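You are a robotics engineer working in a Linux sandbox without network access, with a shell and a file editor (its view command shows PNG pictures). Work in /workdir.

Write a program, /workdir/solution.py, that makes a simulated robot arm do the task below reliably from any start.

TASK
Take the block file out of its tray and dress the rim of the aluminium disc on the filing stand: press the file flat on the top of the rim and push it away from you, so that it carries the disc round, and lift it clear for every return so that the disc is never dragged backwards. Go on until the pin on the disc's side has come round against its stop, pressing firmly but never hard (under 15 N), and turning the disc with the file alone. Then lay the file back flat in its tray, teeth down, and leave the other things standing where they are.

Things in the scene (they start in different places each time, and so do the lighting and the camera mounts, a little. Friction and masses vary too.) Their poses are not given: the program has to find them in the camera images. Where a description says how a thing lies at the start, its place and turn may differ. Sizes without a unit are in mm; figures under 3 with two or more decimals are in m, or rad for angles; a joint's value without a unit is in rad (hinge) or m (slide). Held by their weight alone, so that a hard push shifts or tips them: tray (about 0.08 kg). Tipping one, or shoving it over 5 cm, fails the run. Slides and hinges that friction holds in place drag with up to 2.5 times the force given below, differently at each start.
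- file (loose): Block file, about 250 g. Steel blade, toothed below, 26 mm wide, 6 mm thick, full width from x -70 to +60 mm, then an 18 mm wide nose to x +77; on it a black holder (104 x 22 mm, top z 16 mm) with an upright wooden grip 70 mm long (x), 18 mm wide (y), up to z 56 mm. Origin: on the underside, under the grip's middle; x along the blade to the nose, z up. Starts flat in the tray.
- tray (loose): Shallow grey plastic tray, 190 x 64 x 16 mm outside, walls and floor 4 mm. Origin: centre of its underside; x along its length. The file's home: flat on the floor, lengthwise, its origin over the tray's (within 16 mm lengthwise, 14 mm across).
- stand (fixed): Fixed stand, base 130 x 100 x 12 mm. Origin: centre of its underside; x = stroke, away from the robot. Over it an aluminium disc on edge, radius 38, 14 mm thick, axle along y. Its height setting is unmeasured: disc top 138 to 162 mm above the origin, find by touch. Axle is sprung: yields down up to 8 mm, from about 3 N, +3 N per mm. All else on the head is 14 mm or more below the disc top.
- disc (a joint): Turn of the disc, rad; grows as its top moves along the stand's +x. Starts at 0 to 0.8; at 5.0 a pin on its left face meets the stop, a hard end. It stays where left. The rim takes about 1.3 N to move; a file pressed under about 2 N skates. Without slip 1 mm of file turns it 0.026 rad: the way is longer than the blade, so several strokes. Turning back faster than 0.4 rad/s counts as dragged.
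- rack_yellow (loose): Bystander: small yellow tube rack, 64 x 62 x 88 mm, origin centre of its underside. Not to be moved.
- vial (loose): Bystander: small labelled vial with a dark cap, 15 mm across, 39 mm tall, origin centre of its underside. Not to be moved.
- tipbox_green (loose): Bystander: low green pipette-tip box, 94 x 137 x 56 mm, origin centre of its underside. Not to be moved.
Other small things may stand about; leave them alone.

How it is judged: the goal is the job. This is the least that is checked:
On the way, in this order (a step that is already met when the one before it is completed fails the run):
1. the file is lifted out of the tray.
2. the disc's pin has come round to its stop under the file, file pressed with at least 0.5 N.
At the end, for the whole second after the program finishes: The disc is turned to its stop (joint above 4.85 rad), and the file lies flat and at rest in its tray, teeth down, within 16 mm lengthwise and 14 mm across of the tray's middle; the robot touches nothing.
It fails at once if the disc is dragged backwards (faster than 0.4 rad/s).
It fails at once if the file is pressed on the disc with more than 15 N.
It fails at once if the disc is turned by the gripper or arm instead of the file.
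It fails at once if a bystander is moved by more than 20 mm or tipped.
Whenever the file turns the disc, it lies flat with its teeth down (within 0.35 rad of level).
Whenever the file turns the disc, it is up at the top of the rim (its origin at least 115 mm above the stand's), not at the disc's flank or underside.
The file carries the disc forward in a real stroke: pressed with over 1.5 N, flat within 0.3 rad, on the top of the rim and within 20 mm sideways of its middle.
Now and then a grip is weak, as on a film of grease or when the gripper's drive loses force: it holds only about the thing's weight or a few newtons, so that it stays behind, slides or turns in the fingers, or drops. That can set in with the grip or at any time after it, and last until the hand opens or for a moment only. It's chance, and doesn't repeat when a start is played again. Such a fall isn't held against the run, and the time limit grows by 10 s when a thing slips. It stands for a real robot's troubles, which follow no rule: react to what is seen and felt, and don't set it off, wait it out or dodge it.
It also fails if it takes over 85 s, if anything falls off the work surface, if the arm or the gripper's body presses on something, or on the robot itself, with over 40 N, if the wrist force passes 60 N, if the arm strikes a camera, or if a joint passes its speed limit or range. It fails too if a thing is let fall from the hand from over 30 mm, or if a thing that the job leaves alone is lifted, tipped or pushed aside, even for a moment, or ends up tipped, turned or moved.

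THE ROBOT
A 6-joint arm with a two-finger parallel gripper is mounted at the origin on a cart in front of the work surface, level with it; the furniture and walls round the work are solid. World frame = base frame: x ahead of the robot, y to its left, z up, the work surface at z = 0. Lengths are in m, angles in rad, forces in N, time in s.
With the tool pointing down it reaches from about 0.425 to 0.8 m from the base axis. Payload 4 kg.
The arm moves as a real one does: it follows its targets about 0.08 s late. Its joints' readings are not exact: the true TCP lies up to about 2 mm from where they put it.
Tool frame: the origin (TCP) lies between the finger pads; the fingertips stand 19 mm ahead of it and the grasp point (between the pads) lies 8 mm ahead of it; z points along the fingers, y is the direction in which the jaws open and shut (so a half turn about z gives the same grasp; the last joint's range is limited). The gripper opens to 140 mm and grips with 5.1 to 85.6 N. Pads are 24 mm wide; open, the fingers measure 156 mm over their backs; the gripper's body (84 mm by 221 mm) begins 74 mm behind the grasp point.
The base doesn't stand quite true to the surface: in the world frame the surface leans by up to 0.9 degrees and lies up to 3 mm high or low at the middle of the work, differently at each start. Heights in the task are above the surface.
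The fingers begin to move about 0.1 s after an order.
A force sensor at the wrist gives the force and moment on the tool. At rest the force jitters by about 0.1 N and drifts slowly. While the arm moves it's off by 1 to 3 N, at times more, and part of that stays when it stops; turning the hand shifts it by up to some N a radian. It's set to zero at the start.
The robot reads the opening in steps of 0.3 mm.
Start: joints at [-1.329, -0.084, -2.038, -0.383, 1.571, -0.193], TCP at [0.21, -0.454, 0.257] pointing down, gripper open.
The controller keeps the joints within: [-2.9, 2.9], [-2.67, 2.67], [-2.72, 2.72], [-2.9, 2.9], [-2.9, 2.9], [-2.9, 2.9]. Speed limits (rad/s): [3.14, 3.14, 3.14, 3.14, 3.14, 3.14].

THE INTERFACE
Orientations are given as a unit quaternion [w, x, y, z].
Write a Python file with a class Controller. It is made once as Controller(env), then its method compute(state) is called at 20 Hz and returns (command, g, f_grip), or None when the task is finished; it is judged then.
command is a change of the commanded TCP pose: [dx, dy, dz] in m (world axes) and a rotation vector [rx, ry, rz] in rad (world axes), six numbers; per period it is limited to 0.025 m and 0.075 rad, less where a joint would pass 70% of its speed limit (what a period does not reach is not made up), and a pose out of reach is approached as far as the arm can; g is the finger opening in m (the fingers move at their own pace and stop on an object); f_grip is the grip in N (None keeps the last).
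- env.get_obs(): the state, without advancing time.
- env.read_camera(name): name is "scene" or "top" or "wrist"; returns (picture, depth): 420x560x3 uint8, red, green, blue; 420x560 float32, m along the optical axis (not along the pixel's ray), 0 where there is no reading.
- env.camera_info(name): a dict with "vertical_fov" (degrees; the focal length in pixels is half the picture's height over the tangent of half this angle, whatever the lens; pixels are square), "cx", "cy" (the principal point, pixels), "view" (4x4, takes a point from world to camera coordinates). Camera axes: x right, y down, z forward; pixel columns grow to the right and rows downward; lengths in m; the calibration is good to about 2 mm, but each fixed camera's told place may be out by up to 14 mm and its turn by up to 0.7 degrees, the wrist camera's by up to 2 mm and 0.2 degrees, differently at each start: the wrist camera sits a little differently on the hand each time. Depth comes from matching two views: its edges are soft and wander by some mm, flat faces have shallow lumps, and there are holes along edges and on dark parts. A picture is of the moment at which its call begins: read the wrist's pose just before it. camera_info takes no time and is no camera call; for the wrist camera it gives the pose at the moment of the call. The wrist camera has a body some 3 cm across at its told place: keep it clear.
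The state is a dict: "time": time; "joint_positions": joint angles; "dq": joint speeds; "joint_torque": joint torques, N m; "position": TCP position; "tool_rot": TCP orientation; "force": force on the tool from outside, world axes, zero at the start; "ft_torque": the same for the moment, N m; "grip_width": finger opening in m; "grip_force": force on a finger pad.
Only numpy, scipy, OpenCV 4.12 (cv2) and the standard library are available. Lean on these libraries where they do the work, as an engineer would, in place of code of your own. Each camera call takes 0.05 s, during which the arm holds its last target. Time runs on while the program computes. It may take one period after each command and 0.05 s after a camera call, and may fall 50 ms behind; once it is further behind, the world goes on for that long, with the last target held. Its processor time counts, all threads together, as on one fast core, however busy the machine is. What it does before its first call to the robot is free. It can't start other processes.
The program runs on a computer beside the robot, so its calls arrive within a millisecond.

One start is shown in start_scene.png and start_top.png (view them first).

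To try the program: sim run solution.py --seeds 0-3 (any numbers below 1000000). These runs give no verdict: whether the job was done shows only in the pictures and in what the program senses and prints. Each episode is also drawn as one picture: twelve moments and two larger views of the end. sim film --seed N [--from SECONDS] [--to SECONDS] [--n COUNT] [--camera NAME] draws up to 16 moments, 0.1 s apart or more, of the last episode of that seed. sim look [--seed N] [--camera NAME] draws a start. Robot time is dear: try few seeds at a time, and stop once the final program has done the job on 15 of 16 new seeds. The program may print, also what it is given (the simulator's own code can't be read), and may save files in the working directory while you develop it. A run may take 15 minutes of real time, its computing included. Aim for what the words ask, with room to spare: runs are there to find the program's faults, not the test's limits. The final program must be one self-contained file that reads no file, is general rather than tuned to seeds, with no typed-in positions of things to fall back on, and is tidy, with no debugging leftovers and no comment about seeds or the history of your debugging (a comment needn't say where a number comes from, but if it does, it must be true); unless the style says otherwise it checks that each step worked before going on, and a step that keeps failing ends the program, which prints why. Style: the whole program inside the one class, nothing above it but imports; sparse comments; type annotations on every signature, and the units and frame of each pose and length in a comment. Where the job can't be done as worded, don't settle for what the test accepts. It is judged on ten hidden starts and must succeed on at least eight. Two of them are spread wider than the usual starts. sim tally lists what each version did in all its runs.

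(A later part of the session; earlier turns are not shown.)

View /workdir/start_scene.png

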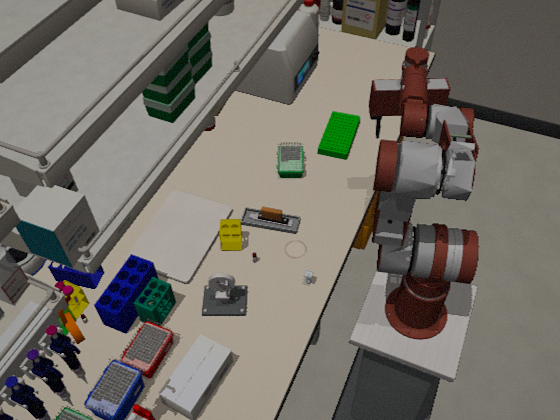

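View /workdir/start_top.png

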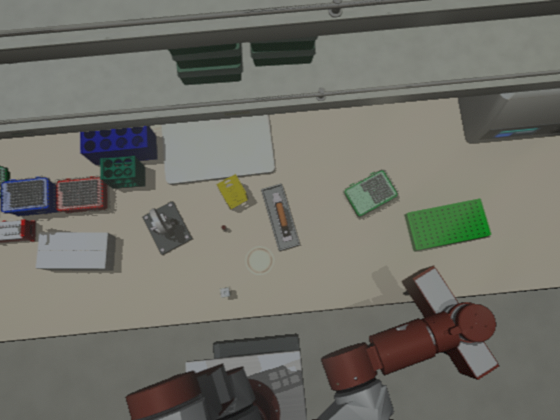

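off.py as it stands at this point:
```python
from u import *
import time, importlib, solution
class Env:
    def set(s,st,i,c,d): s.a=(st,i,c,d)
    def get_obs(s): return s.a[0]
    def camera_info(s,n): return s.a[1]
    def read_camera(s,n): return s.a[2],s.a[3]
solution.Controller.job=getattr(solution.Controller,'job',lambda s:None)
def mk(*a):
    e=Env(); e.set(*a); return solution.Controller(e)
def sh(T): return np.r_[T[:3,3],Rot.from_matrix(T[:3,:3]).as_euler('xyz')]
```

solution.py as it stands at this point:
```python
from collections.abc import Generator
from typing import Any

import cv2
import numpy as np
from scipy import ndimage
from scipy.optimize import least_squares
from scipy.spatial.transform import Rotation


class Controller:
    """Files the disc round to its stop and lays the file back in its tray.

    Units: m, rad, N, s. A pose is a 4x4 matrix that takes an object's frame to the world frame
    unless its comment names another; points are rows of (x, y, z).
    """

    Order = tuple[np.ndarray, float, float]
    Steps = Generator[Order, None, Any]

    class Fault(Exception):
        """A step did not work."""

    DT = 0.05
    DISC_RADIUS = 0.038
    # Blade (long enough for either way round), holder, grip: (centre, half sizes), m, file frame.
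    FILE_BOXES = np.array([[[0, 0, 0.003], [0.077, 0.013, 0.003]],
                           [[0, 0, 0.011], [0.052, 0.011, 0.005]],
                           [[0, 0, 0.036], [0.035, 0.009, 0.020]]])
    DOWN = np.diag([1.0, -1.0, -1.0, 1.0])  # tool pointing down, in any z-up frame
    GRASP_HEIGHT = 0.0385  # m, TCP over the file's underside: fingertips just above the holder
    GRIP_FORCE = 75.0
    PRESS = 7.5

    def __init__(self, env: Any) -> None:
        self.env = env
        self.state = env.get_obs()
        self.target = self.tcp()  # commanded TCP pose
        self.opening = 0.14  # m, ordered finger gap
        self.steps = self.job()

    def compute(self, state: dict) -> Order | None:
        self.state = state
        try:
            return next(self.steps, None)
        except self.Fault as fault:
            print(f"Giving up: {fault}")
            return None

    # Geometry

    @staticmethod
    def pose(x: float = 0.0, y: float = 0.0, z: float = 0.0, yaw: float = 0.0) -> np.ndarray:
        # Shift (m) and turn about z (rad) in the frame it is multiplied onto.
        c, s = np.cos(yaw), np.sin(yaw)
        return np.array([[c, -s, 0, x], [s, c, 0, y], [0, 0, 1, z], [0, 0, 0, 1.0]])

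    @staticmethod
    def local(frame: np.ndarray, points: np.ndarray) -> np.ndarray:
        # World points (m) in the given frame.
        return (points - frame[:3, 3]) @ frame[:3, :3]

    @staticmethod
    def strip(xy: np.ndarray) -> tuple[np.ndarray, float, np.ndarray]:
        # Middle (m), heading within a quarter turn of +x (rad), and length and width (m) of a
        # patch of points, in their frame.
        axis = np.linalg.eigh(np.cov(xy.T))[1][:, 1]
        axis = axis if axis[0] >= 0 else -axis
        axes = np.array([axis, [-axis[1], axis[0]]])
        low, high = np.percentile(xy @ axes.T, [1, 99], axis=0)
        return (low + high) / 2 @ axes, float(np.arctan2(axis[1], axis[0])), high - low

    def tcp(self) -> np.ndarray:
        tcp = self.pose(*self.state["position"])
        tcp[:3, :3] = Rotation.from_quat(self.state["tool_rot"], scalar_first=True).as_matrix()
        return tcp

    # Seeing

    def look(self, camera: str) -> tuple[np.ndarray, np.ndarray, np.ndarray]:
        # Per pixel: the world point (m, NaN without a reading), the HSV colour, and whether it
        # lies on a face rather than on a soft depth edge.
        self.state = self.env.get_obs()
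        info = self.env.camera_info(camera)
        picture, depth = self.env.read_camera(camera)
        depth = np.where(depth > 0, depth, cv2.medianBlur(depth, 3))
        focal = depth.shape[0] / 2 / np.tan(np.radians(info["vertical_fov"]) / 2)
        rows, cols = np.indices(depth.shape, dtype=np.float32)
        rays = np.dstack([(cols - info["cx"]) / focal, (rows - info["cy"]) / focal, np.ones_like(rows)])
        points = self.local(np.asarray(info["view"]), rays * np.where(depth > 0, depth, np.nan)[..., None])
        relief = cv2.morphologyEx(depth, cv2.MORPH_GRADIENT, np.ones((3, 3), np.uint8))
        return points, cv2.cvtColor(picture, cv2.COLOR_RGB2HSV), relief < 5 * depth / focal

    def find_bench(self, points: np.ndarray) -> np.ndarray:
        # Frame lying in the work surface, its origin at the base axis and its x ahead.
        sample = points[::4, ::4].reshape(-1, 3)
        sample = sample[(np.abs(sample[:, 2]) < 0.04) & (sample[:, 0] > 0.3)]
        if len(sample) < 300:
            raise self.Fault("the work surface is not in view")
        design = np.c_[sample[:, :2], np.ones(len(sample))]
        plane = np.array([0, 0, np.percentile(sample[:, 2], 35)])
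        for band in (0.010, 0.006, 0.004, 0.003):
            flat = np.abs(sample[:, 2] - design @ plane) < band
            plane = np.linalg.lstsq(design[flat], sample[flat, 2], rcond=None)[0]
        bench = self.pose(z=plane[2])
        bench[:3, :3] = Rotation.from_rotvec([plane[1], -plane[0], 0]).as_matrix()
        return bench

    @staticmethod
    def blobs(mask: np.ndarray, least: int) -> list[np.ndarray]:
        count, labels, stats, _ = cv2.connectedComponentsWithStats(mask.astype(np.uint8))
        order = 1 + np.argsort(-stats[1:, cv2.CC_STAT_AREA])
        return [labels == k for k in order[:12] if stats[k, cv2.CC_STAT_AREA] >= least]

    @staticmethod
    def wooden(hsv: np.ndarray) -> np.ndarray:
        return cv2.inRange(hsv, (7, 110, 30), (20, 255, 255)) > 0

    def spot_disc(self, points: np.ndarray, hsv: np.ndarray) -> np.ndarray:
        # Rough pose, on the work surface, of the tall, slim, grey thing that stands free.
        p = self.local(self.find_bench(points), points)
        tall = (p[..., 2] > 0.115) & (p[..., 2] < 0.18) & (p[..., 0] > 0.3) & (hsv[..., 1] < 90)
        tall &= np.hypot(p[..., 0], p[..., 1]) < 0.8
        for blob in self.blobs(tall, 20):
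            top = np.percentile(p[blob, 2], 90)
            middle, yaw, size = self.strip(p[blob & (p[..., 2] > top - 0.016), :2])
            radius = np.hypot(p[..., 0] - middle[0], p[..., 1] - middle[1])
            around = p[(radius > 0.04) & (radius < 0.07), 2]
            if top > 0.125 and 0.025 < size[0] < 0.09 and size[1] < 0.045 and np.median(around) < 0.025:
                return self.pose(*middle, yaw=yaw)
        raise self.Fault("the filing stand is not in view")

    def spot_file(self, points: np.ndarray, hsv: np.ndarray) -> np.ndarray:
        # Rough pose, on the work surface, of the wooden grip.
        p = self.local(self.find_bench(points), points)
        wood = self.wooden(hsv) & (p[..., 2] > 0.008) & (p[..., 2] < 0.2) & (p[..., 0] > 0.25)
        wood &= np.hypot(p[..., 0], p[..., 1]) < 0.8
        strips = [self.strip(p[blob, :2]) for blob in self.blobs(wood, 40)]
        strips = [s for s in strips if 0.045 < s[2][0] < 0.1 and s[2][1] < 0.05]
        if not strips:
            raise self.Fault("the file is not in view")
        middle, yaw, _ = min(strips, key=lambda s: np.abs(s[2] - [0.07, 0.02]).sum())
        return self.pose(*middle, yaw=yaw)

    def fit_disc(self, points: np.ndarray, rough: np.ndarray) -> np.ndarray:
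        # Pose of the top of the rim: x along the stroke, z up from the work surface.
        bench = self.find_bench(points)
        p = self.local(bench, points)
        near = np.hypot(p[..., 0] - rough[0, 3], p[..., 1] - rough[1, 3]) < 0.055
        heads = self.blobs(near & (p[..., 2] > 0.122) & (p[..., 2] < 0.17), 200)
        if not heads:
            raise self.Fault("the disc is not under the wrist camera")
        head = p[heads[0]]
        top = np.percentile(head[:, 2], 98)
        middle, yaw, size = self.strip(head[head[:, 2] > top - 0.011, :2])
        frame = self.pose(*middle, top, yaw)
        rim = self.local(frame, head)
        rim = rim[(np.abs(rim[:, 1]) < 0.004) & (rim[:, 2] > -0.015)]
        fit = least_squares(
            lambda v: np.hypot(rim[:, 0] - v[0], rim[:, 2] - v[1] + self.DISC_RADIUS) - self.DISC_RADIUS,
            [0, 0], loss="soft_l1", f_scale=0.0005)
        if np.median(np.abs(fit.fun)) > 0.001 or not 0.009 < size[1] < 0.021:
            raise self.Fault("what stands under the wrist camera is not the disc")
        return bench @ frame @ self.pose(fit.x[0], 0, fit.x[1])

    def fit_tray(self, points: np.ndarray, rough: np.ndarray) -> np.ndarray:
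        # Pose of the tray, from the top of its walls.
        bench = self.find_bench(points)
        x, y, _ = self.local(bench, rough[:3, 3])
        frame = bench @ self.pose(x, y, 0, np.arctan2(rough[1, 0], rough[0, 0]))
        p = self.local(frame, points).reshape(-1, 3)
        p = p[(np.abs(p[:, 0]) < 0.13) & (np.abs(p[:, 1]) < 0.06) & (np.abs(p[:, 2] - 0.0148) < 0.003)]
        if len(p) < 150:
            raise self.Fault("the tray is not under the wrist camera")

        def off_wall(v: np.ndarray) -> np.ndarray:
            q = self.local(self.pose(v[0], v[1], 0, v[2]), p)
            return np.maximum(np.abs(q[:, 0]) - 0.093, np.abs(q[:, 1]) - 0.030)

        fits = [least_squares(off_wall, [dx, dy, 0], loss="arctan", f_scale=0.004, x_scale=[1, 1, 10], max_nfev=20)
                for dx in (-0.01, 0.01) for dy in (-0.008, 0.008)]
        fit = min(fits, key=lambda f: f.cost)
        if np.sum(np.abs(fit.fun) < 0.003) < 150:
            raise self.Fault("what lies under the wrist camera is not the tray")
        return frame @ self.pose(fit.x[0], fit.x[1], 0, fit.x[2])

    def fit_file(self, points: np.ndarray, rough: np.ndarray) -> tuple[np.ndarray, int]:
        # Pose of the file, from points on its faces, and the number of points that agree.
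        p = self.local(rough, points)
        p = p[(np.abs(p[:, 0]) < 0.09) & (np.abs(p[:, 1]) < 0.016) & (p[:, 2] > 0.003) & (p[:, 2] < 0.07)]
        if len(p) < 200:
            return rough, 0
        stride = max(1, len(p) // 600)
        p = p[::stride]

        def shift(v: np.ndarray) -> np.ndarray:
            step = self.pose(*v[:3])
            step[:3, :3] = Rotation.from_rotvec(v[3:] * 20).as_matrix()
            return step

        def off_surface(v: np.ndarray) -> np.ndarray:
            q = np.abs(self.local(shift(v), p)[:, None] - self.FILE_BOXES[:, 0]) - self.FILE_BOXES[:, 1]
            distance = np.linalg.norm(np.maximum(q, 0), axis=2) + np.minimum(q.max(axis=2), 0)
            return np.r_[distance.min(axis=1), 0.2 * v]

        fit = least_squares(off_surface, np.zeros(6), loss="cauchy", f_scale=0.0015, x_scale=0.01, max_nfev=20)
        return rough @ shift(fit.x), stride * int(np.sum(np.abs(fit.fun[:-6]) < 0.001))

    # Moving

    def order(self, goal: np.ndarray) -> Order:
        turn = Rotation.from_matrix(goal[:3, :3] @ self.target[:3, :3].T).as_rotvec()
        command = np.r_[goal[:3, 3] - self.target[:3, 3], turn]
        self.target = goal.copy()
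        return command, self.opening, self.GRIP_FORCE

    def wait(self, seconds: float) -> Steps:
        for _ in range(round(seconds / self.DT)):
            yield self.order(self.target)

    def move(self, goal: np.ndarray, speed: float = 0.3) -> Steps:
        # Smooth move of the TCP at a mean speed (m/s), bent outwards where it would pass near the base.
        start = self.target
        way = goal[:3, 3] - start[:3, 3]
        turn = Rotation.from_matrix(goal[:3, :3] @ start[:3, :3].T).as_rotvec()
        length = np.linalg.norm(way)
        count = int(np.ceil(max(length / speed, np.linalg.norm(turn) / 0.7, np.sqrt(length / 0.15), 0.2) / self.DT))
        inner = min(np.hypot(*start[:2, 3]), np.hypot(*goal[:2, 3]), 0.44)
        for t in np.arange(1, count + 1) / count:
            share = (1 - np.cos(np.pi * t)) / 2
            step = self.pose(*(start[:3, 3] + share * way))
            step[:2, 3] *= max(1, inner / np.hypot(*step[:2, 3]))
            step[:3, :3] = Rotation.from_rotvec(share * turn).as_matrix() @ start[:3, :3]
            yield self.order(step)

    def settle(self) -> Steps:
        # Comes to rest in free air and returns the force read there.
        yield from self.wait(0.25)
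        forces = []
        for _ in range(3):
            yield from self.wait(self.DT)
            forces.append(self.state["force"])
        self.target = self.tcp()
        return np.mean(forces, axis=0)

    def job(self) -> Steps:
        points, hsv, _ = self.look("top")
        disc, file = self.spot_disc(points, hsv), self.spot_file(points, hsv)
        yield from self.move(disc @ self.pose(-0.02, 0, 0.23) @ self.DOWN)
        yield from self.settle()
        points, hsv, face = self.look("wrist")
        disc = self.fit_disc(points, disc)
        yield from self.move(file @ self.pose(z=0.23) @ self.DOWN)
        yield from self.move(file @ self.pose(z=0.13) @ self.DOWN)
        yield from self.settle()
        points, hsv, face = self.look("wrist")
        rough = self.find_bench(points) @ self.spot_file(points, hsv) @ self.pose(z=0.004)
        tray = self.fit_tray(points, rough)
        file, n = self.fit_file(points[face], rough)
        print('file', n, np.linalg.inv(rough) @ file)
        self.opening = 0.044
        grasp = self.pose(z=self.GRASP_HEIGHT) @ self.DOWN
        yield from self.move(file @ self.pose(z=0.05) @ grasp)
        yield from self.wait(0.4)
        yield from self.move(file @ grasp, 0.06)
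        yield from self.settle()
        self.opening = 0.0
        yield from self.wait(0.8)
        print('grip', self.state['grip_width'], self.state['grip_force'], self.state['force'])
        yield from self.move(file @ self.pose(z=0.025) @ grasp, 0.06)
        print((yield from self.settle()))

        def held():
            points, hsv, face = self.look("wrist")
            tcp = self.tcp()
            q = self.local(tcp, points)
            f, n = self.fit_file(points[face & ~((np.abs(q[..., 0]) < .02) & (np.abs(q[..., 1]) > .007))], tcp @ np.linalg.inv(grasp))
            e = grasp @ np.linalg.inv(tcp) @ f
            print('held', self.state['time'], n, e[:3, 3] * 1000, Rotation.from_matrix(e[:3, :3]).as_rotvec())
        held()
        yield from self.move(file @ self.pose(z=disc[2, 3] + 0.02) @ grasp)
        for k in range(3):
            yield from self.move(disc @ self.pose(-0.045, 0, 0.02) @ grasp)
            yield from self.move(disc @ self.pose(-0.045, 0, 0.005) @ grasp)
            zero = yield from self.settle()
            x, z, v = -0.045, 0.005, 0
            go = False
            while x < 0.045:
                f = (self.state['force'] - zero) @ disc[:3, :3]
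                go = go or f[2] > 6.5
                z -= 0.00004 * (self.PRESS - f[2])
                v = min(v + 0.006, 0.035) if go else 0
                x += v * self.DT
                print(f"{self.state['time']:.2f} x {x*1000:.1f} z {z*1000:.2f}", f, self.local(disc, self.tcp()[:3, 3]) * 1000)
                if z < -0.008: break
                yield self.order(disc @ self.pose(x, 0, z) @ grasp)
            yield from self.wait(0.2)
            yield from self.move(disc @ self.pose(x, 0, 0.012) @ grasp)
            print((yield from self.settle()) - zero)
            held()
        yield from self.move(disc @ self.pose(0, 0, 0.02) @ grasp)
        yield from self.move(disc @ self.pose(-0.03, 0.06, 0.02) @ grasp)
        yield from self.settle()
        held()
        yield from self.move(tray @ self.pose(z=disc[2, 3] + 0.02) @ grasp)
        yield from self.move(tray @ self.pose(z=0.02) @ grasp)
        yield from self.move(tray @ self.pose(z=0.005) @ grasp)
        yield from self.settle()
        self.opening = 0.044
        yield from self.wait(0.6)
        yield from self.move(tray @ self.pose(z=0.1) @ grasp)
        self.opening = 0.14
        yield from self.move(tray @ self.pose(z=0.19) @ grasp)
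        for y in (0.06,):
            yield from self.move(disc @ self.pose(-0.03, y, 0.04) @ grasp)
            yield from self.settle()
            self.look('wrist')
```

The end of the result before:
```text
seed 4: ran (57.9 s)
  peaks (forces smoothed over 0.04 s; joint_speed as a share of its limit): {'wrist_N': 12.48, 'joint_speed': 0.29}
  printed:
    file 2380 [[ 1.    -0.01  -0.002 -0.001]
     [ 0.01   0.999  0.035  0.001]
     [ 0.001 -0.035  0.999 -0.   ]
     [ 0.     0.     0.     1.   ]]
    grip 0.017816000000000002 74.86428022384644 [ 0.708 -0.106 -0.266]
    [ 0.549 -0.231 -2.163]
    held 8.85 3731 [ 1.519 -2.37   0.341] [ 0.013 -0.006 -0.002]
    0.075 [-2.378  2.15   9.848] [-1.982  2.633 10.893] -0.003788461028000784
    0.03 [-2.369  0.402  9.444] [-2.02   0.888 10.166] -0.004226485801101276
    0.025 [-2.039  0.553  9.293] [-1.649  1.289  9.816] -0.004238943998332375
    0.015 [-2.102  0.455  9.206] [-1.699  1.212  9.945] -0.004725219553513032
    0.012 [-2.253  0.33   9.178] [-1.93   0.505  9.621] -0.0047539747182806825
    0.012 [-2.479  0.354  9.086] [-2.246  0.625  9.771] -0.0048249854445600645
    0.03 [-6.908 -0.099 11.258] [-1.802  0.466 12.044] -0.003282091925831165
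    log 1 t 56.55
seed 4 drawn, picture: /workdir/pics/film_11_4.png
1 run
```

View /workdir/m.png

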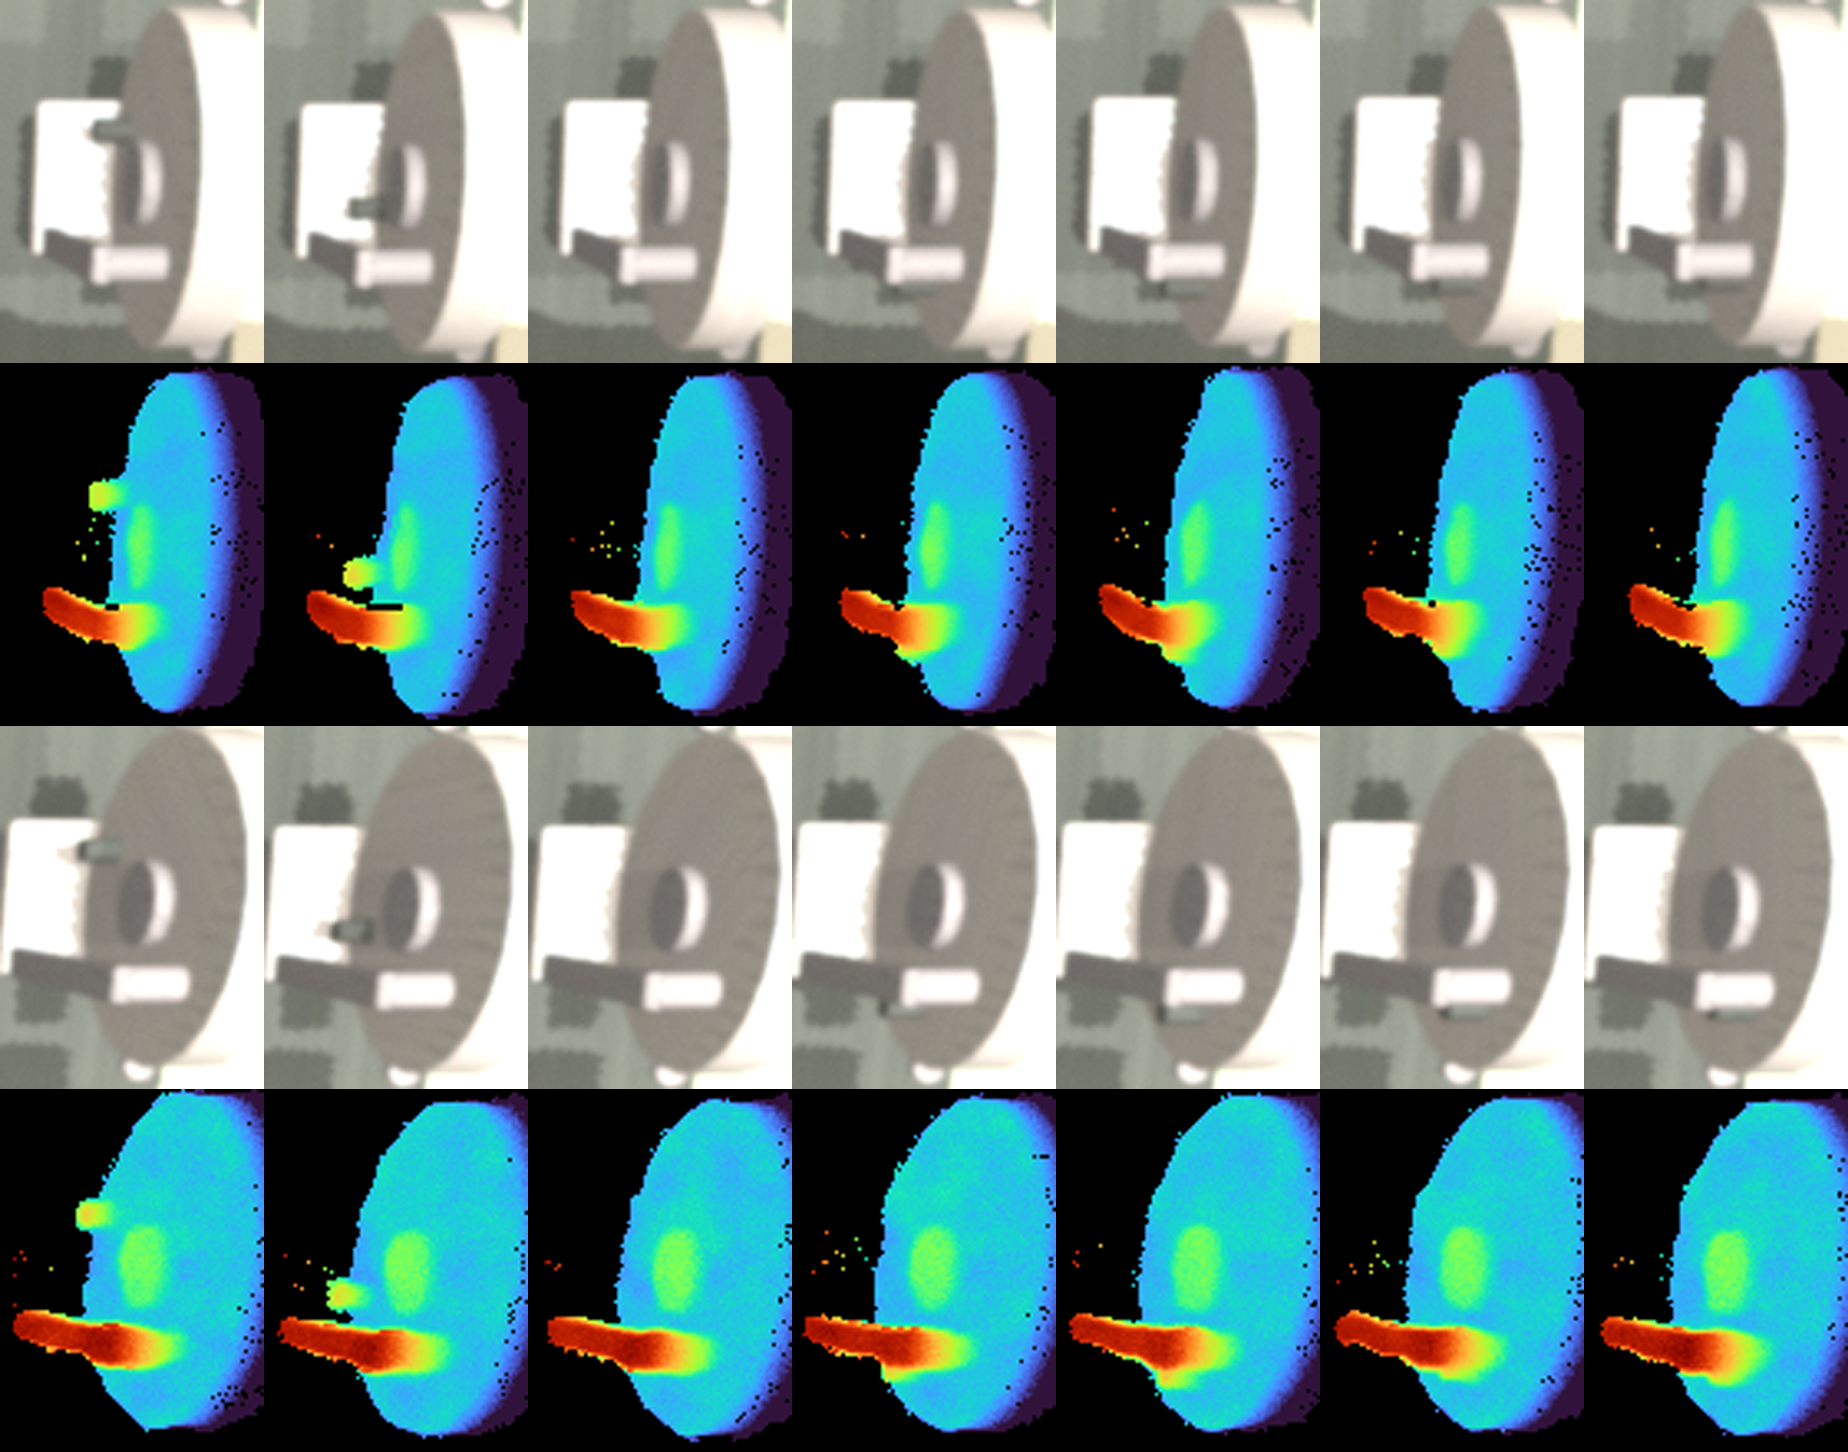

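```bash
cd /workdir; python3 - <<'E'
s=open('head.txt').read()
a=s.index('    DT = 0.05'); b=s.index('    # Geometry')
s=s[:a]+'''    class Slip(Fault):
        """The file has moved in the fingers or left them."""

    DT = 0.05
    DOWN = np.diag([1.0, -1.0, -1.0, 1.0])  # tool pointing down, in any z-up frame
    DISC_RADIUS = 0.038  # m
    PIN_AT_STOP = 5.3  # rad, the pin's angle from the disc's top, forwards
    PIN_HIDDEN = 3.7  # rad, likewise; beyond it the stop's bracket hides the pin
    HALF_STROKE = 0.048  # m along the stand's x, on each side of the axle
    GRIP_TOP = 0.056  # m, file frame
    GRASP_HEIGHT = 0.0385  # m, TCP in the file frame: the fingertips are just above the holder
    TRAY_FLOOR = 0.004  # m, tray frame
    GRIP_FORCE = 75.0  # N

    def __init__(self, env: Any) -> None:
        self.env = env
        self.state = env.get_obs()
        self.target = self.tcp()  # commanded TCP pose
        self.opening = 0.14  # m, ordered finger gap
        self.grasp = self.pose(z=self.GRASP_HEIGHT) @ self.DOWN  # intended TCP pose, file frame
        self.hold = self.grasp  # TCP pose as last seen, file frame
        self.holding = False
        self.disc = self.tray = np.eye(4)  # poses of the rim's top and of the tray, once surveyed
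        self.shelf_x = np.inf  # m, world x of the shelf's front edge
        self.to_go = 5.0 * self.DISC_RADIUS  # m of rim, at most, before the stop; negative past it
        self.press = 8.8  # N, size of the contact force in a stroke
        self.rolling_drag = np.inf  # N, least drag felt in a stroke
        self.dressed = False
        self.steps = self.job()

    def compute(self, state: dict) -> Order | None:
        self.state = state
        try:
            return next(self.steps, None)
        except self.Fault as fault:
            print(f"Giving up: {fault}")
            return None

'''+s[b:]
s=s.replace('''    def pose(x: float = 0.0, y: float = 0.0, z: float = 0.0, yaw: float = 0.0) -> np.ndarray:
        # Shift (m) and turn about z (rad) in the frame it is multiplied onto.
        c, s = np.cos(yaw), np.sin(yaw)
        return np.array([[c, -s, 0, x], [s, c, 0, y], [0, 0, 1, z], [0, 0, 0, 1.0]])
''','''    def pose(x: float = 0.0, y: float = 0.0, z: float = 0.0, yaw: float = 0.0, pitch: float = 0.0) -> np.ndarray:
        # Shift (m), then turns about z and the new y (rad), in the frame it is multiplied onto.
        pose = np.eye(4)
        pose[:3, :3] = Rotation.from_euler("ZY", [yaw, pitch]).as_matrix()
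        pose[:3, 3] = x, y, z
        return pose
''')
s=s.replace('''    def look(self, camera: str) -> tuple[np.ndarray, np.ndarray, np.ndarray]:
        # Per pixel: the world point (m, NaN without a reading), the HSV colour, and whether it
        # lies on a face rather than on a soft depth edge.
''','''    def look(self, camera: str) -> tuple[np.ndarray, np.ndarray]:
        # Per pixel: the world point (m, NaN without a reading) and the HSV colour.
''').replace('''        relief = cv2.morphologyEx(depth, cv2.MORPH_GRADIENT, np.ones((3, 3), np.uint8))
        return points, cv2.cvtColor(picture, cv2.COLOR_RGB2HSV), relief < 5 * depth / focal
''','''        return points, cv2.cvtColor(picture, cv2.COLOR_RGB2HSV)
''').replace('from scipy import ndimage\n','').replace('count, labels, stats','_, labels, stats')
s+='''
    def fit_grip(self, wood: np.ndarray, rough: np.ndarray) -> tuple[np.ndarray, np.ndarray] | None:
        # Pose of the file, turned and shifted in the x-z plane of the rough pose, from the world
        # points of its grip; and the points of the grip's top face. None if no such face is seen.
        p = self.local(rough, wood)
        if len(p) < 150:
            return None
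        best = np.zeros(len(p), bool)
        for pitch in np.arange(-0.9, 0.91, 0.03):
            height = p[:, 0] * np.sin(pitch) + p[:, 2] * np.cos(pitch)
            top = np.abs(height - np.percentile(height, 85)) < 0.001
            if top.sum() > best.sum():
                best = top
        pitch = -np.arctan(np.polyfit(p[best, 0], p[best, 2], 1)[0])
        frame = rough @ self.pose(pitch=pitch)
        p = self.local(frame, wood)
        height = np.median(p[best, 2])
        top = np.abs(p[:, 2] - height) < 0.003
        rear, front = np.percentile(p[top, 0], [1, 99])
        if not 0.025 < front - rear < 0.085:
            return None
        return frame @ self.pose(front - 0.033, 0, height - self.GRIP_TOP), wood[top]

    def fit_file(self, points: np.ndarray, hsv: np.ndarray) -> np.ndarray:
        # Pose of the file where it lies.
        rough = self.find_bench(points) @ self.spot_file(points, hsv)
        p = self.local(rough, points)
        wood = points[self.wooden(hsv) & (np.abs(p[..., 0]) < 0.05) & (np.abs(p[..., 1]) < 0.035) & (p[..., 2] > 0.008)]
        fit = self.fit_grip(wood, rough)
        if fit is None:
            raise self.Fault("the file's grip cannot be made out")
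        middle, yaw, _ = self.strip(self.local(fit[0], fit[1])[:, :2])
        return fit[0] @ self.pose(*middle, yaw=yaw)

    def see_hold(self, points: np.ndarray, hsv: np.ndarray) -> bool:
        # Updates the hold from a wrist view and tells whether the file sits as it was meant to.
        rough = self.tcp() @ np.linalg.inv(self.grasp)
        p = self.local(rough, points)
        between = (np.abs(p[..., 1]) < 0.007) & (np.abs(p[..., 0]) < 0.08) & (np.abs(p[..., 2] - 0.04) < 0.05)
        fit = self.fit_grip(points[between & self.wooden(hsv)], rough)
        if fit is None:
            return False
        self.hold = np.linalg.inv(fit[0]) @ self.tcp()
        error = self.hold @ np.linalg.inv(self.grasp)
        x, _, z = self.hold[:3, 3] - self.grasp[:3, 3]
        return abs(x) < 0.007 and abs(z) < 0.004 and abs(error[0, 2]) < 0.06

    def see_pin(self, points: np.ndarray) -> float | None:
        # The pin's angle from the disc's top (rad, forwards), or None if it is not on the open arc.
        p = self.local(self.disc @ self.pose(z=-self.DISC_RADIUS), points).reshape(-1, 3)
        p = p[(np.abs(np.hypot(p[:, 0], p[:, 2]) - 0.025) < 0.006) & (np.abs(p[:, 1] - 0.012) < 0.01)]
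        if len(p) < 200:
            raise self.Fault("the disc's left face is not in view")
        out = p[:, 1] - np.median(p[:, 1])
        p = p[(out > 0.004) & (out < 0.011)]
        angles = np.arctan2(p[:, 0], p[:, 2]) % (2 * np.pi)
        angles = angles[angles < self.PIN_HIDDEN]
        together = np.abs(angles[:, None] - angles) < 0.15
        if together.sum(axis=1).max(initial=0) < 10:
            return None
        return float(np.median(angles[together[together.sum(axis=1).argmax()]]))

    # Moving

    def order(self, goal: np.ndarray) -> Order:
        if self.holding and self.state["grip_width"] < 0.008:
            self.holding = False
            raise self.Slip("the file has left the fingers")
        turn = Rotation.from_matrix(goal[:3, :3] @ self.target[:3, :3].T).as_rotvec()
        command = np.r_[goal[:3, 3] - self.target[:3, 3], turn]
        self.target = goal.copy()
        return command, self.opening, self.GRIP_FORCE

    def wait(self, seconds: float) -> Steps:
        for _ in range(round(seconds / self.DT)):
            yield self.order(self.target)

    def move(self, goal: np.ndarray, speed: float = 0.28) -> Steps:
        # Smooth move to a TCP pose at a mean speed (m/s), bent outwards where it would pass near the base.
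        start = self.target
        way = goal[:3, 3] - start[:3, 3]
        turn = Rotation.from_matrix(goal[:3, :3] @ start[:3, :3].T).as_rotvec()
        length = np.linalg.norm(way)
        seconds = max(length / speed, np.linalg.norm(turn) / 0.8, np.sqrt(length / 0.2), self.DT)
        count = int(np.ceil(seconds / self.DT))
        inner = min(np.hypot(*start[:2, 3]), np.hypot(*goal[:2, 3]), 0.44)
        for t in np.arange(1, count + 1) / count:
            share = (1 - np.cos(np.pi * t)) / 2
            step = self.pose(*(start[:3, 3] + share * way))
            step[:2, 3] *= max(1, inner / np.hypot(*step[:2, 3]))
            step[:3, :3] = Rotation.from_rotvec(share * turn).as_matrix() @ start[:3, :3]
            yield self.order(step)

    def travel(self, goal: np.ndarray) -> Steps:
        # Up, across above everything on the bench, and down to a TCP pose.
        clear = self.disc[2, 3] + self.GRASP_HEIGHT + 0.025  # m, world z
        if np.linalg.norm(goal[:2, 3] - self.target[:2, 3]) > 0.04:
            yield from self.move(self.pose(z=max(0, clear - self.target[2, 3])) @ self.target)
            yield from self.move(self.pose(z=max(0, clear - goal[2, 3])) @ goal)
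        yield from self.move(goal)

    def settle(self) -> Steps:
        # Comes to rest in free air and returns the force read there (N, world axes).
        yield from self.wait(0.2)
        forces = []
        for _ in range(3):
            yield from self.wait(self.DT)
            forces.append(self.state["force"])
        self.target = self.tcp()
        return np.mean(forces, axis=0)

    def view(self, goal: np.ndarray) -> Steps:
        # Returns the wrist camera's view from as near a TCP pose as the base and the shelf allow.
        goal = goal.copy()
        goal[:2, 3] *= max(1, 0.39 / np.hypot(*goal[:2, 3]))
        goal[0, 3] = min(goal[0, 3], self.shelf_x - 0.07)
        yield from self.travel(goal)
        yield from self.settle()
        return self.look("wrist")

    def lower(self, goal: np.ndarray, speed: float, limit: float) -> Steps:
        # Straight to a TCP pose at a speed (m/s); stops early, returning True, on an upward force (N).
        zero = yield from self.settle()
        start = self.target
        way = goal[:3, 3] - start[:3, 3]
        count = int(np.ceil(np.linalg.norm(way) / speed / self.DT))
        for share in np.r_[np.arange(1, count + 1) / count, 1, 1, 1]:
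            if self.state["force"][2] - zero[2] > limit:
                yield self.order(self.tcp())
                return True
            yield self.order(self.pose(*((share - 1) * way)) @ goal)
        return False

    # The job

    def survey(self) -> Steps:
        # Finds the stand, the shelf and the tray, and returns the file's pose.
        points, hsv = self.look("top")
        self.disc = self.spot_disc(points, hsv) @ self.pose(z=0.162)
        file = self.spot_file(points, hsv)
        shelf = points[(points[..., 0] > 0.5) & (np.abs(points[..., 1]) < 0.4) & (points[..., 2] > 0.44), 0]
        if len(shelf) > 100:
            self.shelf_x = np.percentile(shelf, 1)
        points, _ = yield from self.view(self.disc @ self.pose(-0.02, 0, 0.065) @ self.DOWN)
        self.disc = self.fit_disc(points, self.disc)
        points, hsv = yield from self.view(file @ self.pose(z=0.15) @ self.DOWN)
        file = self.fit_file(points, hsv)
        self.tray = self.fit_tray(points, file)
        return file

    def pick(self, file: np.ndarray) -> Steps:
        self.opening = 0.044
        yield from self.travel(file @ self.pose(z=0.045) @ self.grasp)
        while self.state["grip_width"] > self.opening + 0.005:
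            yield from self.wait(self.DT)
        if (yield from self.lower(file @ self.grasp, 0.05, 8.0)):
            raise self.Fault("the fingers met something on the way down to the file")
        self.opening = 0.0
        yield from self.wait(0.7)
        self.hold = self.grasp
        self.holding = True
        yield from self.move(self.pose(z=0.022) @ self.target, 0.05)
        yield from self.settle()
        if not self.see_hold(*self.look("wrist")):
            raise self.Slip("the file did not come up with the hand")

    def over_disc(self, x: float, y: float, z: float) -> np.ndarray:
        # TCP pose that holds the file level with its origin at x, y, z (m) from the rim's top, stand axes.
        return self.disc @ self.pose(x, y, z) @ self.hold

    def stroke_span(self) -> tuple[float, float]:
        # First and last place of the file's origin (m, stand x from the axle) that the arm has room for.
        xs = np.linspace(-self.HALF_STROKE, self.HALF_STROKE, 49)
        xy = self.disc[:2, 3] + xs[:, None] * self.disc[:2, 0]
        xs = xs[(np.hypot(*xy.T) > 0.37) & (xy[:, 0] < self.shelf_x - 0.055)]
        if len(xs) < 15:
            raise self.Fault("there is no room for a stroke")
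        spare = max(0.0, xs[-1] - xs[0] - max(self.to_go + 0.02, 0.06))
        return xs[0] + spare / 2, xs[-1] - spare / 2

    def stroke(self) -> Steps:
        # One pressed stroke and lift. Returns the drag (N) felt at its end.
        first, last = self.stroke_span()
        yield from self.move(self.over_disc(first, 0, 0.02))
        yield from self.settle()
        if not self.see_hold(*self.look("wrist")):
            raise self.Slip("the file has shifted in the fingers")
        x, z, speed = first, 0.005, 0.0  # m and m/s, stand axes from the rim's top
        yield from self.move(self.over_disc(x, 0, z), 0.04)
        zero = yield from self.settle()
        floor, pressed, drags = -0.009, False, []
        while x < last:
            force = (self.state["force"] - zero) @ self.disc[:3, :3]
            load = np.linalg.norm(force) if force[2] > 2 else force[2]
            if not pressed and load > self.press - 1.5:
                pressed, floor = True, z - 0.003
            if z < floor or self.state["grip_force"] < self.GRIP_FORCE / 3:
                yield from self.move(self.over_disc(x, 0, 0.025), 0.05)
                raise self.Slip("the file gave way under the pressure")
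            z += 0.00005 * (load - self.press) + 0.0001 * max(0.0, load - self.press - 1.5)
            if pressed:
                near_stop = x - first > self.to_go - 0.008
                speed += np.clip((0.022 if near_stop else 0.04) - speed, -0.006, 0.006)
                x += speed * self.DT
                drags.append(-force[0])
            yield self.order(self.over_disc(x, 0, z))
        # Lifting with a little forward way keeps the rim from being drawn back.
        yield from self.move(self.over_disc(x + 0.004, 0, 0.02), 0.05)
        self.to_go -= last - first
        self.rolling_drag = min(self.rolling_drag, np.median(drags[5:20]))
        return np.median(drags[-8:])

    def dress(self) -> Steps:
        yield from self.travel(self.over_disc(self.stroke_span()[0], 0, 0.025))
        for _ in range(8):
            drag = yield from self.stroke()
            aside = self.over_disc(-0.06, 0.09, 0.02)
            aside[:2, 3] *= max(1, 0.39 / np.hypot(*aside[:2, 3]))
            yield from self.move(aside)
            yield from self.settle()
            points, hsv = self.look("wrist")
            pin = self.see_pin(points)
            left = (self.PIN_AT_STOP - (self.PIN_HIDDEN if pin is None else pin)) * self.DISC_RADIUS
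            steady = self.see_hold(points, hsv)
            if pin is not None and steady and left > self.to_go + 0.01:
                self.press = min(self.press + 1.2, 11.2)
            self.to_go = min(self.to_go, left) if pin is None and steady else left
            print('stroke', self.state['time'], 'pin', pin, 'to_go', self.to_go, 'drag', drag, self.rolling_drag, self.press)
            if not steady:
                raise self.Slip("the file shifted during the stroke")
            # At the stop the file skates, which takes more force unless the rim runs very stiffly.
            if self.to_go < (-0.015 if drag > self.rolling_drag + 1.5 else -0.06):
                self.dressed = True
                return
        raise self.Fault("the disc does not come round to its stop")

    def lay_back(self) -> Steps:
        points, hsv = yield from self.view(self.tray @ self.pose(z=0.06) @ self.hold)
        self.see_hold(points, hsv)
        yield from self.move(self.tray @ self.pose(z=self.TRAY_FLOOR + 0.007) @ self.hold, 0.08)
        if not (yield from self.lower(self.tray @ self.pose(z=-0.004) @ self.hold, 0.012, 3.5)):
            print("The tray's floor was not felt")
        yield from self.let_go()

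    def let_go(self) -> Steps:
        self.holding = False
        self.opening = 0.044
        yield from self.wait(0.55)
        yield from self.move(self.pose(z=0.06) @ self.target, 0.1)
        self.opening = 0.14

    def is_home(self, file: np.ndarray) -> bool:
        off = np.linalg.inv(self.tray) @ file
        return (abs(off[0, 3]) < 0.012 and abs(off[1, 3]) < 0.010 and abs(off[2, 3] - self.TRAY_FLOOR) < 0.003
                and off[2, 2] > np.cos(0.05))

    def job(self) -> Steps:
        file = yield from self.survey()
        for _ in range(5):
            try:
                try:
                    yield from self.pick(file)
                    if not self.dressed:
                        yield from self.dress()
                except self.Slip as slip:
                    print(f"{self.state['time']:.1f} s: {slip}")
                if self.holding:
                    yield from self.lay_back()
            except self.Slip as slip:
                print(f"{self.state['time']:.1f} s: {slip}")
            self.opening = 0.14
            x, y, z = self.target[:3, 3]
            points, hsv = yield from self.view(self.pose(x, y, max(z, 0.15), np.arctan2(self.target[1, 0], self.target[0, 0])) @ self.DOWN)
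            file = self.fit_file(points, hsv)
            if np.linalg.norm(file[:2, 3] - self.tray[:2, 3]) < 0.05:
                self.tray = self.fit_tray(points, self.tray)
            print('file in tray', (np.linalg.inv(self.tray) @ file)[:3,3]*1000,(np.linalg.inv(self.tray) @ file)[:3,0])
            if self.dressed and self.is_home(file):
                print("Done: the disc is at its stop and the file is back in its tray")
                return
        raise self.Fault("the file could not be kept in hand")
'''
open('solution.py','w').write(s)
E
python3 -c "
from off import *
for n in (0,1):
  log,S=pickle.load(open(f'd/r{n}.pkl','rb'))
  C=mk(*S[0]);p,h=C.look('top');D=C.spot_disc(p,h)
  C=mk(*S[1]);p,h=C.look('top');D=C.fit_disc(p,D); C.disc=D
  C=mk(*S[2]);p,h=C.look('top');t=time.time();print(sh(C.fit_file(p,h)),time.time()-t)
  for a in S[3:]:
    C=mk(*a);C.disc=D;p,h=C.look('w');t=time.time();ok=C.see_hold(p,h)
    try: pin=C.see_pin(p)
    except Exception as e: pin=e
    print(ok,sh(C.hold),pin,round(time.time()-t,3))
"
```

```text
Traceback (most recent call last):
  File "<string>", line 7, in <module>
    C=mk(*S[2]);p,h=C.look('top');t=time.time();print(sh(C.fit_file(p,h)),time.time()-t)
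                                                         ~~~~~~~~~~^^^^^
  File "/workdir/solution.py", line 227, in fit_file
    raise self.Fault("the file's grip cannot be made out")
solution.Controller.Fault: the file's grip cannot be made out
```

```bash
cd /workdir; python3 -c "
from off import *
log,S=pickle.load(open(f'd/r0.pkl','rb'))
C=mk(*S[2]);points,hsv=C.look('top')
rough = C.find_bench(points) @ C.spot_file(points, hsv);print(sh(rough))
p = C.local(rough, points)
p = p[C.wooden(hsv) & (np.abs(p[..., 0]) < 0.05) & (np.abs(p[..., 1]) < 0.035) & (p[..., 2] > 0.008)]
print(len(p),np.percentile(p,[1,25,50,75,99],axis=0))
for pitch in np.arange(-0.9, 0.91, 0.09):
  height = p[:, 0] * np.sin(pitch) + p[:, 2] * np.cos(pitch);top = np.abs(height - np.percentile(height, 85)) < 0.001;print(pitch,top.sum())
print(C.local(C.pose(pitch=.1),np.array([1,0,0.])))
"
```

```text
[ 0.4047 -0.2094  0.0033 -0.0044  0.0155 -0.098 ]
12437 [[-0.0277 -0.0337  0.0276]
 [ 0.0147 -0.0117  0.2151]
 [ 0.0153 -0.0011  0.2217]
 [ 0.0157  0.0078  0.23  ]
 [ 0.0338  0.0332  0.2448]]
-0.9 596
-0.81 533
-0.7200000000000001 491
-0.6300000000000001 452
-0.5400000000000001 425
-0.4500000000000002 410
-0.3600000000000002 390
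-0.27000000000000024 372
-0.18000000000000027 360
-0.0900000000000003 353
-3.3306690738754696e-16 342
0.08999999999999964 347
0.1799999999999996 350
0.26999999999999946 373
0.35999999999999954 387
0.4499999999999996 412
0.5399999999999995 439
0.6299999999999993 478
0.7199999999999994 520
0.8099999999999995 564
0.8999999999999994 619
[0.995  0.     0.0998]
```

```bash
cd /workdir; python3 - <<'E'
s=open('solution.py').read()
s=s.replace('''        points = self.local(np.asarray(info["view"]), rays * np.where(depth > 0, depth, np.nan)[..., None])
''','''        depth = np.where(depth > 0.12, depth, np.nan)  # anything nearer is the gripper's body
        points = self.local(np.asarray(info["view"]), rays * depth[..., None])
''')
s=s.replace('''        wood = points[self.wooden(hsv) & (np.abs(p[..., 0]) < 0.05) & (np.abs(p[..., 1]) < 0.035) & (p[..., 2] > 0.008)]
        fit = self.fit_grip(wood, rough)''','''        near = np.all(np.abs(p - [0, 0, 0.064]) < [0.05, 0.035, 0.056], axis=2)
        fit = self.fit_grip(points[near & self.wooden(hsv)], rough)''')
s=s.replace('''between = (np.abs(p[..., 1]) < 0.007) & (np.abs(p[..., 0]) < 0.08) & (np.abs(p[..., 2] - 0.04) < 0.05)''','''between = np.all(np.abs(p - [0, 0, 0.035]) < [0.08, 0.007, 0.045], axis=2)''')
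open('solution.py','w').write(s)
E
cat > o1.py <<'E'
from off import *
for n in (0,1):
  log,S=pickle.load(open(f'd/r{n}.pkl','rb'))
  C=mk(*S[0]);p,h=C.look('top');D=C.spot_disc(p,h)
  C=mk(*S[1]);p,h=C.look('top');D=C.fit_disc(p,D); C.disc=D
  C=mk(*S[2]);p,h=C.look('top');t=time.time();print(sh(C.fit_file(p,h)),time.time()-t)
  for a in S[3:]:
    C=mk(*a);C.disc=D;p,h=C.look('w');t=time.time();ok=C.see_hold(p,h)
    try: pin=C.see_pin(p)
    except Exception as e: pin=e
    print(ok,sh(C.hold),pin,round(time.time()-t,3))
E
python3 o1.py
```

```text
[ 0.4072 -0.2095  0.0069 -0.0045  0.0162 -0.1017] 0.027548789978027344
True [-0.0022  0.      0.038   3.1416 -0.0009  0.    ] the disc's left face is not in view 0.024
True [-0.0021  0.      0.038   3.1416 -0.0003  0.    ] the disc's left face is not in view 0.021
True [-0.002   0.      0.038   3.1416 -0.0014  0.    ] the disc's left face is not in view 0.021
True [-0.0024  0.      0.0381  3.1416 -0.0008  0.    ] the disc's left face is not in view 0.02
True [-0.0022  0.      0.0379  3.1416 -0.0018  0.    ] None 0.021
False [0.     0.     0.0385 3.1416 0.     0.    ] None 0.015
[ 0.4249  0.2538  0.0067 -0.0064  0.0087 -0.1471] 0.031601905822753906
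True [-0.0034  0.      0.0379  3.1416 -0.0009  0.    ] the disc's left face is not in view 0.022
True [-0.0033 -0.      0.0379  3.1416 -0.0005  0.    ] 2.5958410185824303 0.021
True [-0.0034  0.      0.0379  3.1416 -0.0009  0.    ] 2.5807352463262028 0.021
True [-0.0033  0.      0.0379  3.1416 -0.001   0.    ] 3.423546023358681 0.021
True [-0.0033 -0.      0.0379  3.1416 -0.0001  0.    ] 3.4198517703492026 0.024
True [-0.0035  0.      0.0379  3.1416 -0.0011  0.    ] None 0.027
True [-0.0034 -0.      0.0379  3.1416 -0.0003  0.    ] None 0.023
True [-0.0034  0.      0.0379  3.1416 -0.0002  0.    ] None 0.022
True [-0.0035  0.      0.0379  3.1416 -0.0006  0.    ] None 0.021
True [-0.0034 -0.      0.0379  3.1416 -0.001   0.    ] None 0.021
True [-0.0035  0.      0.038   3.1416  0.0006  0.    ] None 0.021
True [-0.0032 -0.      0.0379  3.1416 -0.      0.    ] None 0.02
True [-0.0034  0.      0.0379  3.1416 -0.0008  0.    ] None 0.021
True [-0.0034  0.      0.0379  3.1416 -0.0008  0.    ] None 0.027
True [-0.0033 -0.      0.0379  3.1416 -0.001   0.    ] None 0.024
```

```bash
cd /workdir; sed -i 's/front - 0.033/front - 0.035/; s/PIN_AT_STOP = 5.3 /PIN_AT_STOP = 5.35 /; s/return fit\[0\] @ self.pose(\*middle, yaw=yaw)/return fit[0] @ self.pose(y=middle[1], yaw=yaw)/' solution.py; cat solution.py wrap.txt > t.py; sim run t.py --seeds 10-15
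```

```text
seed 10: ran (39.8 s)
  peaks (forces smoothed over 0.04 s; joint_speed as a share of its limit): {'wrist_N': 9.94, 'joint_speed': 0.38}
  printed:
    stroke 17.65 pin 2.3637937001332956 to_go 0.11347583939493475 drag 2.730236596123855 3.007440477698605 8.8
    stroke 24.65 pin None to_go 0.03147583939493474 drag 2.7563034842842047 2.7626844646097797 8.8
    stroke 31.75 pin None to_go -0.028524160605065255 drag 4.671455882813688 2.728622171824699 8.8
    file in tray [-0.653  0.714  3.927] [ 1.  0. -0.]
    Done: the disc is at its stop and the file is back in its tray
    log 4 t 38.45
seed 11: ran (39.8 s)
  peaks (forces smoothed over 0.04 s; joint_speed as a share of its limit): {'wrist_N': 15.0, 'joint_speed': 0.57}
  printed:
    stroke 17.35 pin 2.7442116129365877 to_go 0.09901995870840966 drag 2.016998969060361 2.16217209034588 8.8
    stroke 24.6 pin None to_go 0.0030199587084096535 drag 1.5959300764961453 2.1394931584576993 8.8
    stroke 31.95 pin None to_go -0.056980041291590344 drag 4.64275072539192 2.1394931584576993 8.8
    file in tray [-1.082 -2.161  4.333] [ 1.     0.004 -0.001]
    Done: the disc is at its stop and the file is back in its tray
    log 2 t 38.45
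seed 12: ran (39.5 s, 0.05 s of it while the program computed)
  peaks (forces smoothed over 0.04 s; joint_speed as a share of its limit): {'wrist_N': 8.25, 'joint_speed': 0.31}
  printed:
    stroke 17.2 pin 2.8270556891638554 to_go 0.09587188381177347 drag 3.7155792486771224 3.875115525683841 8.8
    stroke 24.5 pin None to_go -0.00012811618822652915 drag 3.5962161431164783 3.7746780792743198 8.8
    stroke 31.9 pin None to_go -0.06012811618822653 drag 4.176724665971252 3.7746780792743198 8.8
    file in tray [-1.622 -0.295  4.041] [ 1.     0.    -0.003]
    Done: the disc is at its stop and the file is back in its tray
    log 3 t 38.1
seed 13: ran (40.84 s, 0.09 s of it while the program computed)
  peaks (forces smoothed over 0.04 s; joint_speed as a share of its limit): {'wrist_N': 11.24, 'joint_speed': 0.36}
  printed:
    stroke 17.95 pin 2.831344685457756 to_go 0.09570890195260526 drag 1.5808380408939045 1.520057660112712 8.8
    stroke 25.45 pin None to_go -0.00029109804739474443 drag 1.9092201295241176 1.520057660112712 8.8
    stroke 32.9 pin None to_go -0.06029109804739474 drag 4.852314695407784 1.520057660112712 8.8
    file in tray [-0.895 -1.923  3.838] [1.    0.004 0.002]
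    Done: the disc is at its stop and the file is back in its tray
    log 5 t 39.4
seed 14: ran (32.55 s)
  peaks (forces smoothed over 0.04 s; joint_speed as a share of its limit): {'wrist_N': 10.38, 'joint_speed': 0.45}
  printed:
    stroke 17.15 pin 3.3859113395546534 to_go 0.07463536909692316 drag 2.2463273292462524 2.4033728953519935 8.8
    stroke 24.95 pin None to_go -0.020000000000000004 drag 4.398099085339764 1.978685664119624 8.8
    file in tray [-0.485 -1.338  3.865] [ 1.     0.008 -0.   ]
    Done: the disc is at its stop and the file is back in its tray
    log 7 t 31.2
seed 15: ran (32.0 s)
  peaks (forces smoothed over 0.04 s; joint_speed as a share of its limit): {'wrist_N': 15.8, 'joint_speed': 0.39}
  printed:
    stroke 16.8 pin 3.4436025643895007 to_go 0.07244310255319895 drag 1.340314892079709 1.7889631468926817 8.8
    stroke 24.55 pin None to_go -0.020000000000000004 drag 4.71397791600684 1.6333239282363947 8.8
    file in tray [-1.702  1.326  3.899] [ 1.     0.01  -0.001]
    Done: the disc is at its stop and the file is back in its tray
    log 6 t 30.65
seed 10 drawn, picture: /workdir/pics/film_17_10.png
seed 11 drawn, picture: /workdir/pics/film_17_11.png
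seed 12 drawn, picture: /workdir/pics/film_17_12.png
seed 13 drawn, picture: /workdir/pics/film_17_13.png
seed 14 drawn, picture: /workdir/pics/film_17_14.png
seed 15 drawn, picture: /workdir/pics/film_17_15.png
6 run
```

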